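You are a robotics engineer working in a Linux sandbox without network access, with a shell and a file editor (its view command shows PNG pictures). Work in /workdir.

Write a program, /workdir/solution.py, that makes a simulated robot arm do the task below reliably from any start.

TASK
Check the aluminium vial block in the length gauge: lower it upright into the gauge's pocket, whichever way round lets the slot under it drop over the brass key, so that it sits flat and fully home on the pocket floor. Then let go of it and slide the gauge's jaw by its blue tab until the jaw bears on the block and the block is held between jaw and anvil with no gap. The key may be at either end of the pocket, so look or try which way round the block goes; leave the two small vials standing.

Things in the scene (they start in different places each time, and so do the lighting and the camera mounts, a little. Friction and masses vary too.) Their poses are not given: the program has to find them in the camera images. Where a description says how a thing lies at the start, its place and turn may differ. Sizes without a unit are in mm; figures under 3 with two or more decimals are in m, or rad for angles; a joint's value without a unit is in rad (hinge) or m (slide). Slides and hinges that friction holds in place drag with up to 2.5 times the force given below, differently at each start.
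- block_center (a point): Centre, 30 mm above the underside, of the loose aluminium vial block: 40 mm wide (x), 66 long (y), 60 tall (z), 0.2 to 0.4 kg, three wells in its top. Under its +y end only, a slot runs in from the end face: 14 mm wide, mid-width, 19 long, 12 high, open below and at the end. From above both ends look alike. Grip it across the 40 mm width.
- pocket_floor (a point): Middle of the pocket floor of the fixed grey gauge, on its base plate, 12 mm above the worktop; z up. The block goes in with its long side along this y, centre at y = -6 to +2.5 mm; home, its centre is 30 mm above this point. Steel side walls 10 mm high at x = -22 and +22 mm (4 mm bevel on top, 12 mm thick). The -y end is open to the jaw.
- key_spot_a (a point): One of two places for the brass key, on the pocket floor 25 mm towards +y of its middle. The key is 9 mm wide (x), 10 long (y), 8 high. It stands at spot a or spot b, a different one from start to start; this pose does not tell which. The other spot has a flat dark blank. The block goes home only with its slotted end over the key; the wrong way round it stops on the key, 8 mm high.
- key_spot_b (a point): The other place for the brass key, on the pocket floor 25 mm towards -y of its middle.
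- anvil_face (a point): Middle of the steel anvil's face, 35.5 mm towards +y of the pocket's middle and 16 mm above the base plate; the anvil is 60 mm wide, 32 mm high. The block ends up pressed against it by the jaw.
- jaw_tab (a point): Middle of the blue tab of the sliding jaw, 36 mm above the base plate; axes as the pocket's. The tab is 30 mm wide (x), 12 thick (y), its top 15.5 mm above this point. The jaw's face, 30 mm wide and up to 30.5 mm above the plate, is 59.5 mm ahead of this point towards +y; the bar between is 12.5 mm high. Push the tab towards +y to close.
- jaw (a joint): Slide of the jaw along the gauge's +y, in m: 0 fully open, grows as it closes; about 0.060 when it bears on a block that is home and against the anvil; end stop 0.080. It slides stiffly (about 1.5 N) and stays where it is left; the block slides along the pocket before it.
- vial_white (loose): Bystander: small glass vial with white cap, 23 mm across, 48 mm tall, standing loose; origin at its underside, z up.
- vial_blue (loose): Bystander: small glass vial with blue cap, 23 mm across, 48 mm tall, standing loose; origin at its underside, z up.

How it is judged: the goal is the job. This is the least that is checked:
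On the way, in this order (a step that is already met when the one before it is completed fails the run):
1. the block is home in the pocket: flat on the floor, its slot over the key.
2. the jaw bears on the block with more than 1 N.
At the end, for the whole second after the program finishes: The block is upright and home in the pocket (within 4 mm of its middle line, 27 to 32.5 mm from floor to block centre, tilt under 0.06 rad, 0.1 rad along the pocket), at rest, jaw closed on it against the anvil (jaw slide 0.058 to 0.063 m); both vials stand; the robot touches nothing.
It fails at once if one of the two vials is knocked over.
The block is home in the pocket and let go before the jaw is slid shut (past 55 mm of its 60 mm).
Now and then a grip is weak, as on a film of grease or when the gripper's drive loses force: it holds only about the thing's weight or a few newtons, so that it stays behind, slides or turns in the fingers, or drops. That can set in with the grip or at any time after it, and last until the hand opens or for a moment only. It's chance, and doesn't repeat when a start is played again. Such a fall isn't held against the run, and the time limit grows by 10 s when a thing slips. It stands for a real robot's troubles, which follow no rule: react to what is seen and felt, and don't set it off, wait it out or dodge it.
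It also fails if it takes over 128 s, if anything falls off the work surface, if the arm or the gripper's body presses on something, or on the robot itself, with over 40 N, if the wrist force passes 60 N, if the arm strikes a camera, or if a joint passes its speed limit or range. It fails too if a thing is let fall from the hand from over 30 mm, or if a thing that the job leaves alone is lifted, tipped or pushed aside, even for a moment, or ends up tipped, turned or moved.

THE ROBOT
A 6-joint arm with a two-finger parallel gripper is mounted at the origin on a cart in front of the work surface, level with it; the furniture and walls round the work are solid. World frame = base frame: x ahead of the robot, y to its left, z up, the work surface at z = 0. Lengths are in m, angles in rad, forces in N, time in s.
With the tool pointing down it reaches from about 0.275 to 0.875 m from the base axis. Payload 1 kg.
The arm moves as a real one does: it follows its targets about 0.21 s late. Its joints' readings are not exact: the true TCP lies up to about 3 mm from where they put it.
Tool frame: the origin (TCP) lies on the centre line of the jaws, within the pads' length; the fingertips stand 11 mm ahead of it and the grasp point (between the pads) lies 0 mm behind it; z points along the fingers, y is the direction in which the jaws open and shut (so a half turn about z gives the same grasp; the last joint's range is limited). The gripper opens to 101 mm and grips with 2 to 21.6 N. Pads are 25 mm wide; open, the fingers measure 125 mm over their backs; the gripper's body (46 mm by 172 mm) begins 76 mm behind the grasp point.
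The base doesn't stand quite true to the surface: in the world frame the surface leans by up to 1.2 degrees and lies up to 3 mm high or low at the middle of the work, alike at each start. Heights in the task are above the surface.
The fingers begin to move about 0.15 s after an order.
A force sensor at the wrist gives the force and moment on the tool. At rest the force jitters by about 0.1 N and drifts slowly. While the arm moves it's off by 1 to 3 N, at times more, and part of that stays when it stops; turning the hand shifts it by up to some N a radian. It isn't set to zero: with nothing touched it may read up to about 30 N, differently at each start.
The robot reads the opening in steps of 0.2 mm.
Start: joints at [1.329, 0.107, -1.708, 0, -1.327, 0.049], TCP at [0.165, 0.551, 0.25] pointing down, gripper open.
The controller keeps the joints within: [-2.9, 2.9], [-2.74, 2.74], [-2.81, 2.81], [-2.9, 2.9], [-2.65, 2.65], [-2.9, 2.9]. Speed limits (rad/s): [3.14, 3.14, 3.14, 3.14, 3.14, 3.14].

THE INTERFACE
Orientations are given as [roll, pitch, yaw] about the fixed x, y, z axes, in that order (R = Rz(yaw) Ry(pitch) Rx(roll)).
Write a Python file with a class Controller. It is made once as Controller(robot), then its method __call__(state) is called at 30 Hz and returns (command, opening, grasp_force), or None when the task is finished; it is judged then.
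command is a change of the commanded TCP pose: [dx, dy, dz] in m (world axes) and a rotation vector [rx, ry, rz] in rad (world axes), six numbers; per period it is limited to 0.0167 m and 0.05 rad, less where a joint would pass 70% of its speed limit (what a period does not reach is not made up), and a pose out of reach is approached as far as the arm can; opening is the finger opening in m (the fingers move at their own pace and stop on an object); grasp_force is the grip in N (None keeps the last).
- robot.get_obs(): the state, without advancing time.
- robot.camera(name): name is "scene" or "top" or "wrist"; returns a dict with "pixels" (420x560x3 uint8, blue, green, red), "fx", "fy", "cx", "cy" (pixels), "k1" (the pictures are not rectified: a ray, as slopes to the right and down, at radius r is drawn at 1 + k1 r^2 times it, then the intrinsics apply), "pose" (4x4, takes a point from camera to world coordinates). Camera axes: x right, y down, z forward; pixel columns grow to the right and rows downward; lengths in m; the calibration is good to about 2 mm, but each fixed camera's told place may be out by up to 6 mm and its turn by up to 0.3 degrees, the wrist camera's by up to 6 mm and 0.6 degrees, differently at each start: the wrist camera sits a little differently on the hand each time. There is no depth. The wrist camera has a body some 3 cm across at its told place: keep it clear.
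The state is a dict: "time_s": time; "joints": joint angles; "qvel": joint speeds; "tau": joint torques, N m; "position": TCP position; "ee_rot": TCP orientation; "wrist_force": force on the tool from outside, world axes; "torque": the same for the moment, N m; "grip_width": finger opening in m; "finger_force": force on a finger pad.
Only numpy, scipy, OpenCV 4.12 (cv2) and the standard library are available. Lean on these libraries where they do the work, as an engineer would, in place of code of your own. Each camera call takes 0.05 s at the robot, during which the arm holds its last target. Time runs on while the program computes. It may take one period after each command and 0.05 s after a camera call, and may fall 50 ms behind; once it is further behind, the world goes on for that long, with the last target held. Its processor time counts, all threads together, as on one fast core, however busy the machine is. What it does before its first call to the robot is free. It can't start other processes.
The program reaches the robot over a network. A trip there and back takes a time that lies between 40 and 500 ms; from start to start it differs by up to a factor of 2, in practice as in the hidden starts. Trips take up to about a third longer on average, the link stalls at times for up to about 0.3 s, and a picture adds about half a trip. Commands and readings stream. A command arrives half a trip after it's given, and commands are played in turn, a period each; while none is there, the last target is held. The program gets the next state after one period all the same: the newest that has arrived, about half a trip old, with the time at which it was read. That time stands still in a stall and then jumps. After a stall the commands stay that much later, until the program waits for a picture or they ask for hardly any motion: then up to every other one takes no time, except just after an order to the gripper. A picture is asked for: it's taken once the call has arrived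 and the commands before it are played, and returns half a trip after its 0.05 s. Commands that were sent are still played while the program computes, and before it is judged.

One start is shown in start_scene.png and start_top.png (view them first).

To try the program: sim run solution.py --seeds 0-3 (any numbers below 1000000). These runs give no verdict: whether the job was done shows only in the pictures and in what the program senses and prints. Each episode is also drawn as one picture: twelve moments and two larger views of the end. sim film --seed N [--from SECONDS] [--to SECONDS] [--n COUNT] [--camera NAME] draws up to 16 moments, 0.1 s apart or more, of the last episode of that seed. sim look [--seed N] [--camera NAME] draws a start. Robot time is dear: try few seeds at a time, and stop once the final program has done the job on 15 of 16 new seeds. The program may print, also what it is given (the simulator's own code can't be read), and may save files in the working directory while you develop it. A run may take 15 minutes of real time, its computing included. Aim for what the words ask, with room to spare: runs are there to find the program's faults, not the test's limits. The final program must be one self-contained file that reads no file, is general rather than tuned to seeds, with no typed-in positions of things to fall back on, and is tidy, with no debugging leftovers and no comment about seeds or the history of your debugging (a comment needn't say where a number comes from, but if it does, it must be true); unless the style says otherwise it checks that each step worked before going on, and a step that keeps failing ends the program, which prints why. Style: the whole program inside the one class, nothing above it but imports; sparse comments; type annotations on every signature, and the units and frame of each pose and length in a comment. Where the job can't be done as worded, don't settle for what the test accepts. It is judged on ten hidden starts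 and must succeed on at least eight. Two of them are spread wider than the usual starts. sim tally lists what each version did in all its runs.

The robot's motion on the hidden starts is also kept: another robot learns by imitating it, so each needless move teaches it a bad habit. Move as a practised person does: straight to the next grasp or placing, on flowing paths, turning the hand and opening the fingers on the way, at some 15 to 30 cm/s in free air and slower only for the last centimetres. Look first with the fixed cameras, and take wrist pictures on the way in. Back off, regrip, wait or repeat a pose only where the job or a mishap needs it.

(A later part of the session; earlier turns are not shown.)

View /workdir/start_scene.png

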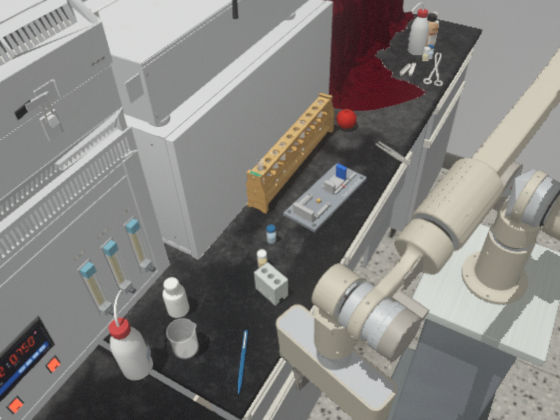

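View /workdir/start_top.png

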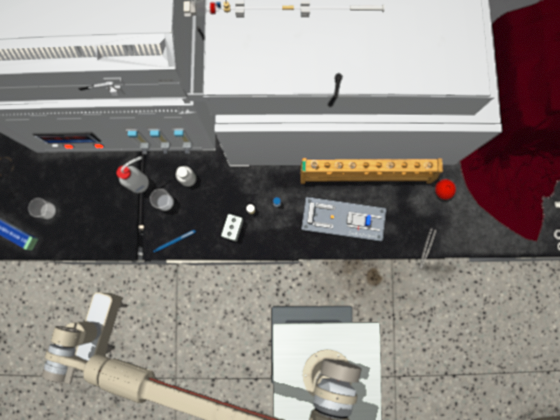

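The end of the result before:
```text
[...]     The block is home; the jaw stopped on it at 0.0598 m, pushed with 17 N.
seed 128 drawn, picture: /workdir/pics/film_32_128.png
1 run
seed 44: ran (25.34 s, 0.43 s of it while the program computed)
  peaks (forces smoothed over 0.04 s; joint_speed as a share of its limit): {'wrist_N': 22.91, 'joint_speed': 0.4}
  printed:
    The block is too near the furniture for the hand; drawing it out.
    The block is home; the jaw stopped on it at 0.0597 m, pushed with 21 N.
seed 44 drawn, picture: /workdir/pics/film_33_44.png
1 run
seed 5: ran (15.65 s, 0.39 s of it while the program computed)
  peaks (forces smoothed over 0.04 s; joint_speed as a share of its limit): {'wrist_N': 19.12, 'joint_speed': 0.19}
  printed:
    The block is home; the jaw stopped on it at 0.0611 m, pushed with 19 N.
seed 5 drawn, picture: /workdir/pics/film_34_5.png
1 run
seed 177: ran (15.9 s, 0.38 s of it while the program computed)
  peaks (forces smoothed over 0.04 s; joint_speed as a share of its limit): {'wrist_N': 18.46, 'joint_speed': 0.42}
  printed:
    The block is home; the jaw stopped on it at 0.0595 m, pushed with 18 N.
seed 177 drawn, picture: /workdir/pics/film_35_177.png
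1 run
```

```bash
cd /workdir; sim film --seed 128 --from 13 --to 28 --n 16 --camera wrist
```

View /workdir/pics/film_32_128.png

```text
picture: /workdir/pics/part_4_128.png
```

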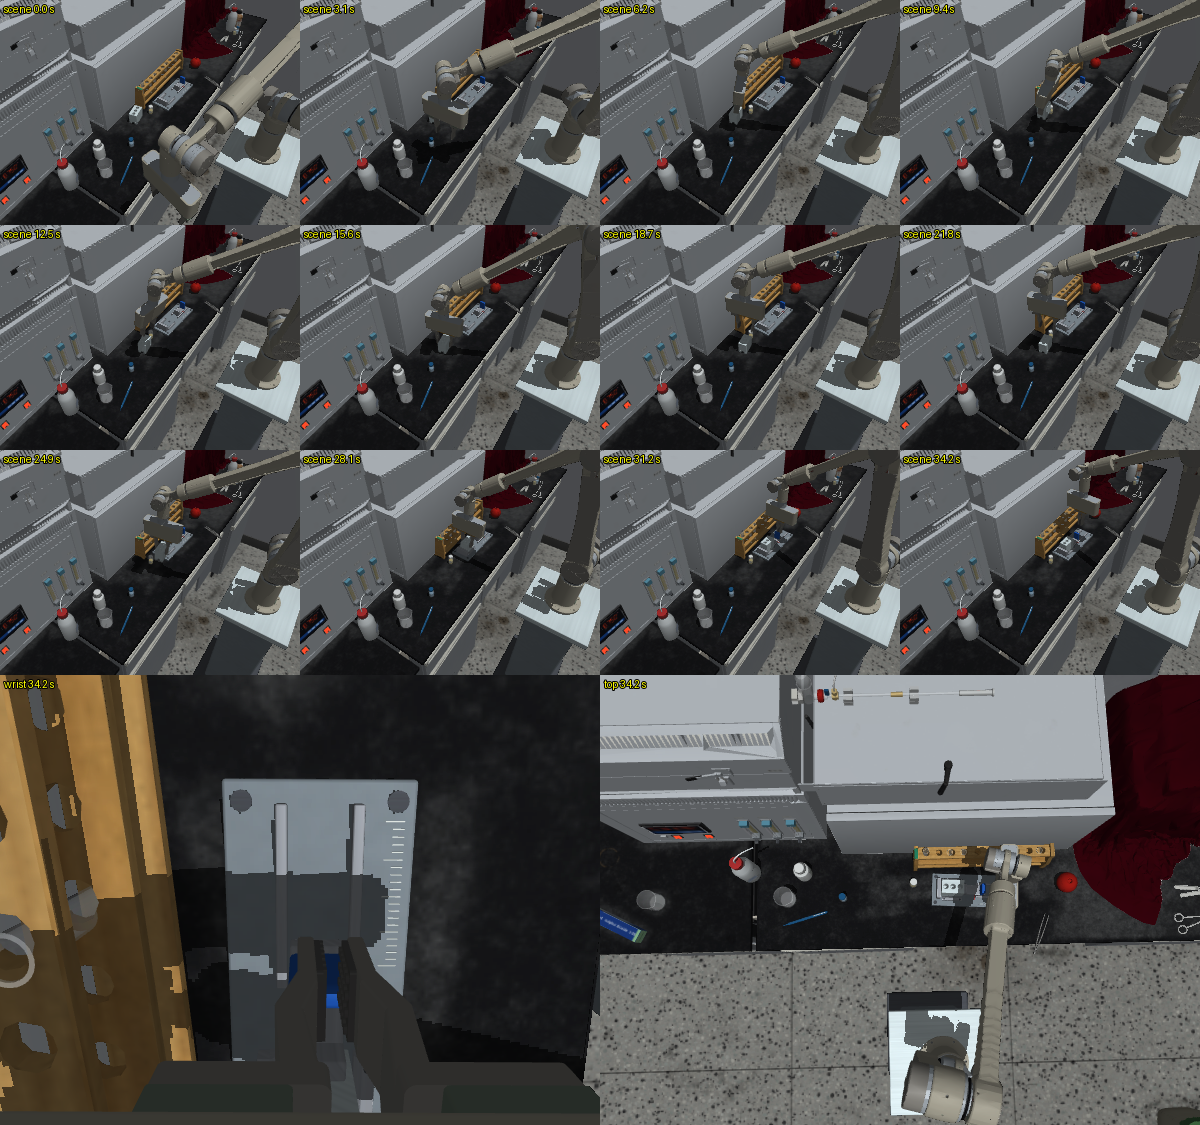

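View /workdir/pics/part_4_128.png

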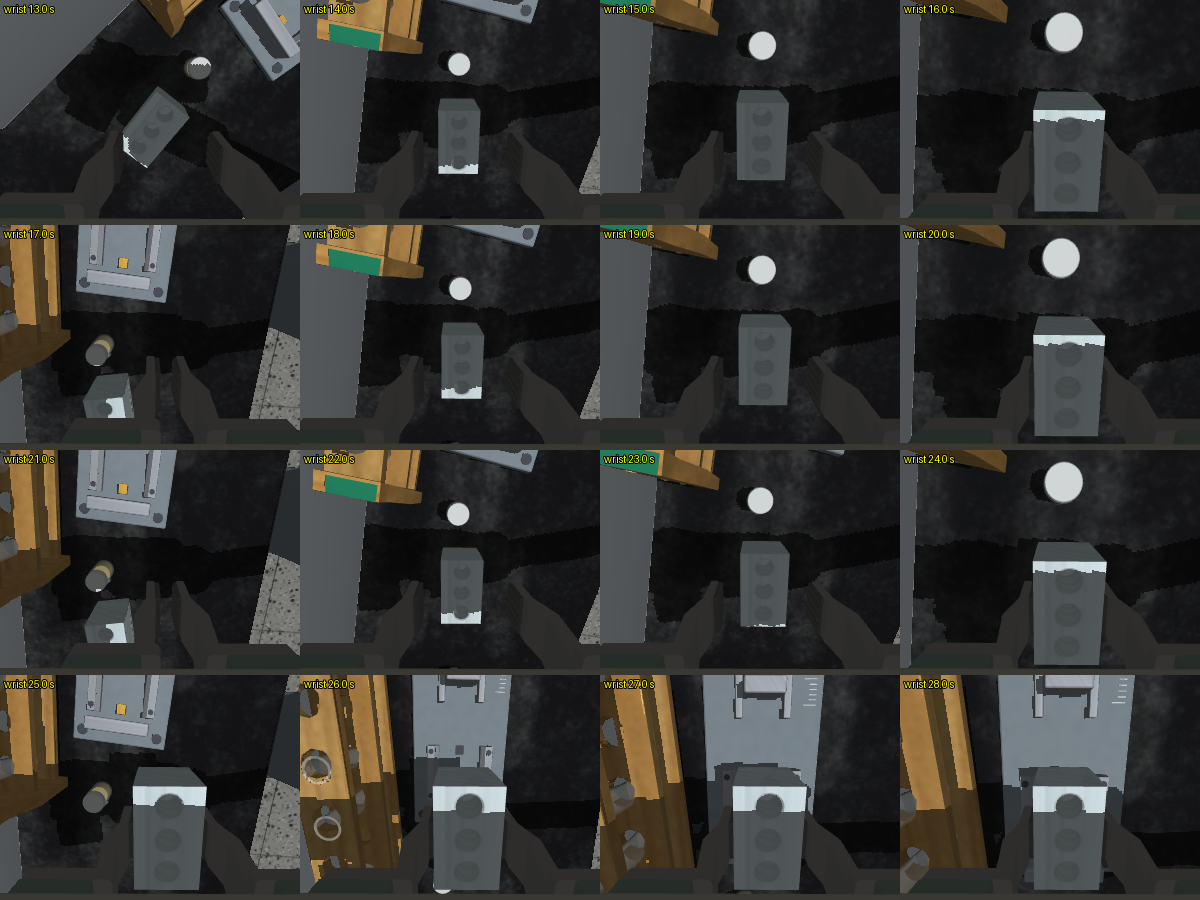

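```bash
cd /workdir; sed -n '130,520p' solution.py; python3 - <<'E'
import ast
t=ast.parse(open('/workdir/solution.py').read())
print([type(n).__name__ for n in t.body])
names=[n.name for n in ast.walk(t) if isinstance(n,ast.FunctionDef)];src=open('/workdir/solution.py').read()
print('unused',[n for n in names if src.count('self.'+n)==0],[n.name for n in ast.walk(t) if isinstance(n,ast.FunctionDef) and (n.returns is None or any(a.annotation is None for a in n.args.args if a.arg!='self'))])
E
```

```text
            raise RuntimeError("the jaw's blue tab is not in the top picture")
        self.gauge = ends[way]
        self.tab_y = float(ys[blues[way] > 0.6 * blues[way].max()].mean())
        # The tops of the key's two places: m, gauge frame.
        spots = [self._patch((-0.004, 0.004), (y - 0.005, y + 0.005), (0.006, 0.006)) for y in (0.025, -0.025)]
        brass = [(self._colours(shot, self.gauge, spot) @ [-1, 0, 1]).max() for spot in spots]
        self.key_side = 1 if brass[0] > brass[1] else -1

        self.block, score = self._sweep(shot, self._box_top(self.BLOCK), 0.0, self.BENCH, 0.0025, 6, skip_gauge=True)
        if score < 0.4:
            raise RuntimeError("the block is not in the top picture")
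        self._map_clutter(shot)

    def _pick(self) -> Steps:
        """Grips the block across its width. False if it isn't where it was."""
        for _ in range(3):
            if not (yield from self._inspect()):
                return False
            grasp, self.opening = self._make_room(self._grasp(may_turn=False))
            if self._overreach(grasp) < self.LIMIT_SLACK:
                break
            print("The block is too near the furniture for the hand; drawing it out.")
            yield from self._draw_out()
        else:
            raise RuntimeError("the block cannot be drawn away from the furniture")
        yield from self._grip(grasp, 0.04)
        self.picked_at = self.target[:3].copy()
        self.in_hand = np.linalg.inv(self._to_pose(self.target)) @ self.block
        self.in_hand[1, 3] = 0.0  # the fingers centre it
        self.as_gripped = self.in_hand
        return True

    def _inspect(self) -> Steps:
        """Goes to the block and measures it and its end face on the way in. False if it isn't there."""
        self.last_seen = self.block[:3, 3].copy()
        self.opening = self.OPEN
        vantage = self._pose([0.022, 0, -0.087, 0, 0, 0])  # m, tool frame: high, and out beyond the end face
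        above = self._keep_clear(self._to_target(self._grasp(may_turn=True) @ vantage))
        yield from self._move([(above, self.FREE_SPEED)], blend=0.5)
        yield from self._hold(0.1)
        shot = self._shoot("wrist")
        if self.first_look:
            self._calibrate_mount(shot)
        block, quality = self._fit_box(shot, self.BLOCK, self.block, self._grid(x=(0.024, 0.0015), y=(0.024, 0.0015)),
                                       [0.005, 0.005, 0.005, 0.01, 0.01, 0.1])
        if quality < 0.6:
            return False
        if self.first_look:  # the top camera is out by about as much for all that it saw
            self.gauge[:2, 3] += block[:2, 3] - self.block[:2, 3]
            self.map_corner += block[:2, 3] - self.block[:2, 3]
        on_worktop = self.first_look or not self._on_plate(block[:3, 3], 0.035)  # where the slot shows dark
        self.block = self._slot_forward(shot, block) if on_worktop else block
        self.first_look = False
        return True

    def _draw_out(self) -> Steps:
        """Moves the block into the open, gripping it whichever way lets the hand lean clear of the furniture."""
        best = (np.inf, self.block, 0.0)
        for quarter in range(4):
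            width = 2 * self.BLOCK[1, (quarter + 1) % 2]  # m
            upright = self.block @ self._pose([0, 0, self.GRIP_HEIGHT, 0, 0, quarter * np.pi / 2]) @ self.DOWN
            fingers = self._patch((-0.015, 0.015), (-width / 2 - 0.017, width / 2 + 0.017), (0, 0), 9)  # m, tool frame
            crowding = max(0.0, 0.005 - self._room(self._apply(upright, fingers)).min())
            for lean in np.arange(-0.5, 0.51, 0.1):
                grasp = upright @ self._pose([0, 0, 0, 0, lean, 0])
                cost = self._awkwardness(grasp) + 300 * crowding + 2 * abs(lean) + 10 * width
                if cost < best[0]:
                    best = (cost, grasp, width)
        _, grasp, width = best
        self.opening = width + 0.018
        move = self._pose([*self._free_spot(self.block[:2, 3]) - self.block[:2, 3], 0, 0, 0, 0])
        move[2, 3] = -move[:2, 3] @ self._pose(self.SURFACE)[:2, 2]  # follows the worktop's slope
        if (yield from self._transfer(grasp, move @ grasp, width)):
            self.block = move @ self.block

    def _grip(self, grasp: np.ndarray, width: float) -> Steps:
        """Comes in along the fingers to a TCP pose, stopping short if it bumps, and closes on width m."""
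        over = grasp @ self._pose([0, 0, -0.04, 0, 0, 0])  # m, tool frame
        self.rest_force = np.array(self.state["wrist_force"])
        for target in self._path([(self._to_target(over), 0.18), (self._to_target(grasp), self.NEAR_SPEED)], 0.33):
            if np.linalg.norm(self._contact()) > 15:
                break
            yield self._step(target)
        closing = 0.15 + (self.opening - width) / 0.11  # s
        self.opening = 0.0
        yield from self._hold(closing)

    def _carry(self) -> Steps:
        """Takes the block to above the pocket, slot towards the key; stops as soon as the hand is empty."""
        hover = self._seat_pose(self.LOW_CARRY - self.PLATE_HEIGHT) @ np.linalg.inv(self.in_hand)
        if hover[:3, 0] @ self.gauge[:3, 1] < 0:  # the camera is on the jaw's side: let it see into the pocket
            hover[:3, 3] += 0.02 * self.gauge[:3, 1]  # m, world
        end = self._to_target(hover)
        way, clear = self._route(self.target[:2], end[:2])
        knots = np.linspace(self.target, end, len(way))
        knots[:, :2] = way
        knots[:-1, 2] = end[2] + (0.0 if clear else self.HIGH_CARRY - self.LOW_CARRY)
        for target in self._path([(self._keep_clear(knot), 0.9 * self.FREE_SPEED) for knot in knots], 0.4):
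            if self._dropped():
                return
            yield self._step(target)
        yield from self._hold(0.1)
        self._measure_held()

    def _lower(self) -> Steps:
        """Lines the block up with the pocket, sets it down and looks at how it sits."""
        tcp = np.linalg.inv(self.in_hand)
        over, near, home = (self._to_target(self._seat_pose(z) @ tcp) for z in (0.042, 0.011, -0.001))  # m
        self.rest_force = np.array(self.state["wrist_force"])
        for target in self._path([(over, 0.14), (near, self.NEAR_SPEED), (home, self.TOUCH_SPEED)], 0.27):
            if self._dropped():
                return
            if self._contact() @ self.gauge[:3, 2] > 10:
                break
            yield self._step(target)
        yield from self._hold(0.2)
        self._measure_held()

    def _shut_jaw(self, holding: bool) -> Steps:
        """Lets go of the block and pushes the tab until the jaw is felt to stop where the block should be."""
        self.opening = self.OPEN
        if holding:
            yield from self._hold(0.27)
        else:
            yield from self._move([(self._over_gauge(-0.06, 0.1), self.FREE_SPEED)])
        for _ in range(3):
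            tab_y, force = yield from self._push_tab()
            if abs(tab_y - self.TAB_SHUT_Y) < 0.0035 and force > 8:
                print(f"The block is home; the jaw stopped on it at {tab_y + 0.15:.4f} m, pushed with {force:.0f} N.")
                return
            self.tab_y = min(tab_y, self.TAB_SHUT_Y)
        raise RuntimeError(f"the jaw stopped {1000 * (self.TAB_SHUT_Y - tab_y):.1f} mm short of the block's place")

    def _push_tab(self) -> Steps:
        """Swings over the tab, pushes it and draws back. Returns its last y (m, gauge frame) and the force (N)."""
        behind = self.tab_y - self.TAB_TO_TCP - 0.013  # m, gauge frame, as are all ys and heights here
        shut = self.TAB_SHUT_Y - self.TAB_TO_TCP
        inward = np.linalg.inv(self.gauge)
        start = min(-0.06, self._apply(inward, self.target[:3])[1])
        stroke = [(start, 0.075, 0.2), (behind - 0.003, 0.075, 0.22), (behind, 0.047, 0.12), (behind, 0.047, 0.12),
                  (shut - 0.007, 0.047, 0.08), (shut + 0.007, 0.047, 0.03), (shut + 0.022, 0.047, 0.01)]
        free = []  # N, readings taken in the air above the tab
        for target in self._path([(self._over_gauge(y, z), speed) for y, z, speed in stroke], 0.2):
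            _, y, z = self._apply(inward, np.array(self.state["position"]))
            if self._apply(inward, target[:3])[1] < -0.06:
                self.opening = self.SHUT
            if z > 0.066:
                free.append(self.state["wrist_force"])
                self.rest_force = np.mean(free[-10:], axis=0)
            elif free and -self._contact() @ self.gauge[:3, 1] > (9 if y > shut - 0.005 else 20):
                break
            yield self._step(target)

        # Readings come late, so the end of the push is seen while the hand is already leaving.
        reached, force = -np.inf, 0.0
        away = [(self._over_gauge(behind if y < shut - 0.005 else shut - 0.012, 0.05), 0.1)]
        away.append((away[0][0] + [0, 0, 0.05, 0, 0, 0], 0.18))
        for target in self._path(away, 0.27):
            _, y, z = self._apply(inward, np.array(self.state["position"]))
            if z < 0.055:
                reached, force = max(reached, y), max(force, -self._contact() @ self.gauge[:3, 1])
            yield self._step(target)
        return reached + self.TAB_TO_TCP, force

    def _find_dropped(self) -> Steps:
        """Looks down on the place where the block was lost, and stands it up if it has toppled."""
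        onward = self.gauge[:2, 3] - self.last_seen[:2]
        x, y = self.last_seen[:2] + 0.04 * onward / max(0.04, np.linalg.norm(onward))  # m, world
        expected = self._to_pose(self.target) @ self.in_hand
        self.opening = 0.1
        raised = np.r_[self.target[:2], max(self.target[2], 0.13), self.target[3:]]  # targets, m, world
        view = self._keep_clear(np.r_[x, y, 0.22, 0, 0, self.target[5]])
        yield from self._move([(raised, self.FREE_SPEED), (view, self.FREE_SPEED)], blend=0.27)
        yield from self._hold(0.2)
        shot = self._shoot("wrist")
        area = (max(x - 0.14, self.BENCH[0]), min(x + 0.14, self.HAND_X_LIMIT), y - 0.16, y + 0.16)
        best, pose, solid = 0.0, self.block, self.BLOCK
        for shape in (self.BLOCK, self.ON_SIDE, self.ON_END):
            for base in (0.0, self.PLATE_HEIGHT):
                guess, _ = self._sweep(shot, self._box_top(shape), base, area, 0.002, 6)
                leans = self._grid(x=(0.004, 0.002), y=(0.004, 0.002), z=(0.006, 0.006), rx=(0.4, 0.1), ry=(0.4, 0.1))
                fitted, quality = self._fit_box(shot, shape, guess, leans, [0.005, 0.005, 0.008, 0.1, 0.1, 0.1])
                margin = quality - (0.7 if shape is self.BLOCK else 0.85)  # a bare box is matched more easily
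                if margin > best and self._visible(shot, self._apply(fitted, self._patch(*shape.T)), []).all():
                    best, pose, solid = margin, fitted, shape
        if best == 0:
            raise RuntimeError("the dropped block is not to be seen below the hand")
        if solid is not self.BLOCK:
            print("The block has toppled; standing it up.")
            yield from self._stand_up(pose, solid)
            return
        self.block = pose if pose[:3, 1] @ expected[:3, 1] > 0 else pose @ self.HALF_TURN
        if self._on_plate(pose[:3, 3], 0.0):
            self._measure_gauge(shot)

    def _stand_up(self, lying: np.ndarray, solid: np.ndarray) -> Steps:
        """Grips the toppled block (a pose and its solid) aslant, rolls it upright and puts it down in the clear."""
        width, middle = 2 * solid[1, 1], solid[1, 2] / 2  # m
        if lying[0, 0] < 0:  # the camera goes on the side that suits the last joint
            lying = lying @ self.HALF_TURN
        self.opening = width + 0.018
        look = lying @ self._pose([0.035, 0, 0.14, 0, 0, 0]) @ self.DOWN  # m, frame of lying, as are the grasps
        yield from self._move([(self._keep_clear(self._to_target(look)), self.FREE_SPEED)])
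        yield from self._hold(0.2)
        shot = self._shoot("wrist")
        lying, quality = self._fit_box(shot, solid, lying, self._grid(x=(0.009, 0.0015), y=(0.009, 0.0015)),
                                       [0.004, 0.004, 0.004, 0.05, 0.05, 0.05])
        if quality < 0.75:
            raise RuntimeError("the toppled block is not to be seen from close by")
        quarter = 0 if solid is self.ON_SIDE else np.pi / 2
        tipped = self._pose([-0.03, 0, middle, 0, np.pi / 2, 0]) @ self._pose([0, 0, 0, 0, 0, quarter])
        _, wells_seen = self._fit(shot, self.wells, lying @ tipped, [0.0005] * 3 + [0.002] * 3, 2)
        side = 1 if wells_seen > 0.55 else -1  # sign of the x at which the block's top lies
        block = tipped if side > 0 else self.HALF_TURN @ tipped  # pose in the frame of lying
        x, y = self._free_spot(lying[:2, 3])
        yaw = np.copysign(np.pi / 2, lying[1, 0])
        aligned = self._pose(self.SURFACE) @ self._pose([x, y, 0, 0, 0, yaw])
        self.block = aligned @ self._pose([0, 0, 0, 0, 0, quarter + (side < 0) * np.pi])

        # The hand only has room to lean along the bench, so the block is first laid that way.
        if abs(lying[0, 0]) > 0.3 or np.linalg.norm(aligned[:2, 3] - lying[:2, 3]) > 0.02:
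            grasp = self._pose([0, 0, solid[1, 2] - 0.012, 0, 0, 0]) @ self.DOWN
            if not (yield from self._transfer(lying @ grasp, aligned @ grasp, width)):
                return
            lying = aligned
        grasp = self._pose([side * 0.008, 0, solid[1, 2] - 0.013, 0, side * np.pi / 4, 0]) @ self.DOWN
        yield from self._transfer(lying @ grasp, self.block @ np.linalg.inv(block) @ grasp, width)

    def _transfer(self, grasp: np.ndarray, release: np.ndarray, width: float) -> Steps:
        """Grips width m at one TCP pose and lets go at another. False if the hand was empty on the way."""
        back, lift = self._pose([0, 0, -0.07, 0, 0, 0]), [0, 0, 0.07, 0, 0, 0]  # m: tool frame, world
        yield from self._move([(self._to_target(grasp @ back), 0.15)])
        yield from self._hold(0.6)  # lets the force reading catch up with the turn
        yield from self._grip(grasp, width)
        down = self._to_target(release)
        for target in self._path([(self.target + lift, 0.14), (down + lift, 0.16), (down, 0.08)], 0.33):
            if self._dropped():
                break
            yield self._step(target)
        yield from self._hold(0.3)
        held = not self._dropped()
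        self.opening = width + 0.018
        yield from self._hold(0.4)
        clear = self._to_target(self._to_pose(self.target) @ back)
        yield from self._move([(clear, 0.15), (np.r_[clear[:2], max(clear[2], 0.13), clear[3:]], 0.15)])
        return held

    def _is_home(self) -> bool:
        block = np.linalg.inv(self.gauge) @ self.block
        x, y, z = block[:3, 3]  # m, gauge frame
        square = abs(block[0, 1]) < 0.08 and block[2, 2] > np.cos(0.06)
        return square and abs(x) < 0.0035 and -0.008 < y < 0.005 and z < 0.003

    # ---- Planning ----

    def _seat_pose(self, height: float) -> np.ndarray:
        """The block's pose with its slot towards the key, height m above its seat."""
        return self.gauge @ self._pose([0, self.SEAT_Y, height, 0, 0, 0 if self.key_side > 0 else np.pi])

    def _over_gauge(self, y: float, z: float) -> np.ndarray:
        """Target on the gauge's middle line at y and z (m, gauge frame), the hand keeping its way round."""
        side = np.sign(self._to_pose(self.target)[:3, 0] @ self.gauge[:3, 1])
        return self._to_target(self.gauge @ self._pose([0, y, z, 0, 0, side * np.pi / 2]) @ self.DOWN)

    def _grasp(self, may_turn: bool) -> np.ndarray:
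        """Of the two TCP poses across the block's width, the handier one, or else the nearer one."""
        poses = [self.block @ self._pose([0, 0, self.GRIP_HEIGHT, 0, 0, turn]) @ self.DOWN
                 for turn in (np.pi / 2, -np.pi / 2)]
        costs = [self._awkwardness(pose) if may_turn else abs(self._to_target(pose)[5] - self.target[5])
                 for pose in poses]
        return poses[int(np.argmin(costs))]

    def _awkwardness(self, tcp: np.ndarray) -> float:
        """Cost of a TCP pose: the turning (rad) it takes, and much more if out of the wrist's range or room."""
        x, y, _, _, _, yaw = self._to_target(tcp)
        out_of_range = abs(np.arctan2(y, x) - yaw) > self.WRIST_RANGE
        return abs(yaw - self.target[5]) + 0.5 * abs(yaw) + 300 * self._overreach(tcp) + 100 * out_of_range

    def _make_room(self, grasp: np.ndarray) -> tuple[np.ndarray, float]:
        """Sets a TCP pose off centre where furniture or clutter is in the way; also gives the opening (m).

        The closing fingers then draw the block to the middle, so it needs room as well.
        """
        best = (np.inf, grasp, self.OPEN)
        shifts = self._grid(x=(0.012, 0.004), y=(0.022, 0.002))  # m, tool frame
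        efforts = np.abs(shifts[:, :2]) @ [0.2, 0.1]
        for index in np.argsort(efforts):
            if efforts[index] >= best[0]:
                break
            pose = grasp @ self._pose(shifts[index])
            opening = max(self.OPEN, 0.05 + 2 * abs(shifts[index, 1]))
            back = opening / 2 + 0.008
            fingers = self._patch((-0.012, 0.012), (-back, back), (0, 0), 9)
            drawn_in = self._patch((-0.033, 0.033), (-0.028, 0.028), (0, 0), 9) - [shifts[index, 0], 0, 0]
            room = self._room(self._apply(pose, np.vstack([fingers, drawn_in]))).min()
            cost = efforts[index] + self._overreach(pose) + 3 * max(0.0, 0.008 - room)
            if cost < best[0]:
                best = (cost, pose, opening)
        return best[1], best[2]

    def _keep_clear(self, target: np.ndarray) -> np.ndarray:
        return target - [self._overreach(self._to_pose(target)), 0, 0, 0, 0, 0]

    def _overreach(self, tcp: np.ndarray) -> float:
        """How far (m) the gripper's body, its camera or the wrist would pass HAND_X_LIMIT at this TCP pose."""
        ahead = tcp[0, :3]  # the world's x in the tool frame; the sizes below are in m in that frame
        body = np.abs(ahead[:2]) @ [0.023, 0.086] + max(-0.076 * ahead[2], -0.14 * ahead[2])
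        camera = ahead @ self.mount[:3, 3] + 0.02
        wrist = -0.3 * ahead[2] + 0.055
        return max(0.0, tcp[0, 3] + max(body, camera, wrist) - self.HAND_X_LIMIT)

    def _route(self, start: np.ndarray, end: np.ndarray) -> tuple[np.ndarray, bool]:
        """The flattest arc (xy, m, world) that passes beside the clutter, and whether it is clear of it."""
        share = np.linspace(0, 1, 25)[:, None]
        across = (end - start)[::-1] * [1, -1]
        best = (np.inf, share, False)
        for bow in np.linspace(-0.35, 0.35, 29):
            way = start + share * (end - start) + 4 * share * (1 - share) * bow * across
            room = self._room(way)
            length = np.linalg.norm(np.diff(way, axis=0), axis=1).sum()
            cost = length * (1 + 150 * np.maximum(0.055 - room, 0).mean())
            if cost < best[0]:
                best = (cost, way[::3], bool(room.min() > 0.05))
        return best[1], best[2]

    def _room(self, points: np.ndarray) -> np.ndarray:
        """Level distance (m) from points (m, world) to the nearest clutter, negative inside it."""
        return self._sample(self.clearance, (points[None, :, 1::-1] - self.map_corner[::-1]) / self.MAP_CELL)[0]

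    def _free_spot(self, near: np.ndarray) -> np.ndarray:
        """The nearest xy (m, world) with room round it to put the block down."""
        spots = np.argwhere(self.clearance > 0.06) * self.MAP_CELL + self.map_corner
        spots = spots[~self._on_plate(np.column_stack([spots, np.zeros(len(spots))]), 0.06) & (spots[:, 0] < 0.52)]
        return spots[np.argmin(np.linalg.norm(spots - near, axis=1))]

    def _map_clutter(self, shot: dict) -> None:
        """Marks all that is lighter than the worktop, other than the block and the gauge."""
        picture, points = self._flatten(shot, 0.03, self.BENCH, self.MAP_CELL)
        light = picture.max(axis=2)
        worktop = cv2.morphologyEx(light, cv2.MORPH_OPEN, np.ones((25, 25), np.uint8))
        clutter = (light - worktop > 55) | (light > 125)
        local = self._apply(np.linalg.inv(self.block), points)
        clutter &= (np.abs(local[..., :2]) > [0.034, 0.047]).any(axis=-1) & ~self._on_plate(points, 0.016)
        outside, inside = (cv2.distanceTransform(mask.astype(np.uint8), cv2.DIST_L2, 5) for mask in (~clutter, clutter))
        self.clearance = self.MAP_CELL * (outside - inside)

    def _on_plate(self, points: np.ndarray, margin: float) -> np.ndarray:
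        """Which points (m, world) lie over the gauge's plate, grown by margin m."""
        local = self._apply(np.linalg.inv(self.gauge), points)[..., :2]
        return (np.abs(local - [0, -0.061]) < np.array([0.05, 0.122]) + margin).all(axis=-1)

    # ---- Motion and touch ----

    def _path(self, legs: list[tuple[np.ndarray, float]], blend: float) -> np.ndarray:
        """Targets, one a period, along (target, m/s) legs, with ramps and corners rounded over blend s."""
        knots = np.array([self.target] + [target for target, _ in legs])
        spans = np.diff(knots, axis=0)
        times = np.maximum(np.linalg.norm(spans[:, :3], axis=1) / [speed for _, speed in legs],
                           np.linalg.norm(spans[:, 3:] * [2, 2, 1], axis=1) / self.TURN_SPEED)
        times = np.r_[0, np.cumsum(np.maximum(times, 0.08))]
        window = round(blend / self.PERIOD)
        ticks = np.arange(2 - window, np.ceil(times[-1] / self.PERIOD) + window) * self.PERIOD
        return np.column_stack([np.convolve(np.interp(ticks, times, axis), np.ones(window) / window, "valid")
                                for axis in knots.T])

    def _step(self, target: np.ndarray) -> np.ndarray:
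        """The command that takes the arm from its present target to this one, kept off the furniture."""
        pose = self._to_pose(target)
        target = target - [max(0.0, self._overreach(pose) - self.LIMIT_SLACK), 0, 0, 0, 0, 0]
        turn = pose[:3, :3] @ self._to_pose(self.target)[:3, :3].T
        command = np.r_[target[:3] - self.target[:3], Rotation.from_matrix(turn).as_rotvec()]
        self.target = target
        return command

    def _move(self, legs: list[tuple[np.ndarray, float]], blend: float = 0.4) -> Steps:
        for target in self._path(legs, blend):
            yield self._step(target)

    def _hold(self, seconds: float) -> Steps:
        for _ in range(round(seconds / self.PERIOD)):
            yield np.zeros(6)

    def _felt_pose(self) -> np.ndarray:
        turn = Rotation.from_euler("xyz", self.state["ee_rot"]).as_rotvec()
        return self._pose([*self.state["position"], *turn])

    def _contact(self) -> np.ndarray:
        """Force on the tool from what it touches: N, world."""
        return self.state["wrist_force"] - self.rest_force

    def _dropped(self) -> bool:
['ImportFrom', 'ImportFrom', 'Import', 'Import', 'ImportFrom', 'ClassDef']
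unused ['__init__', '__call__', '_felt_pose'] []
```

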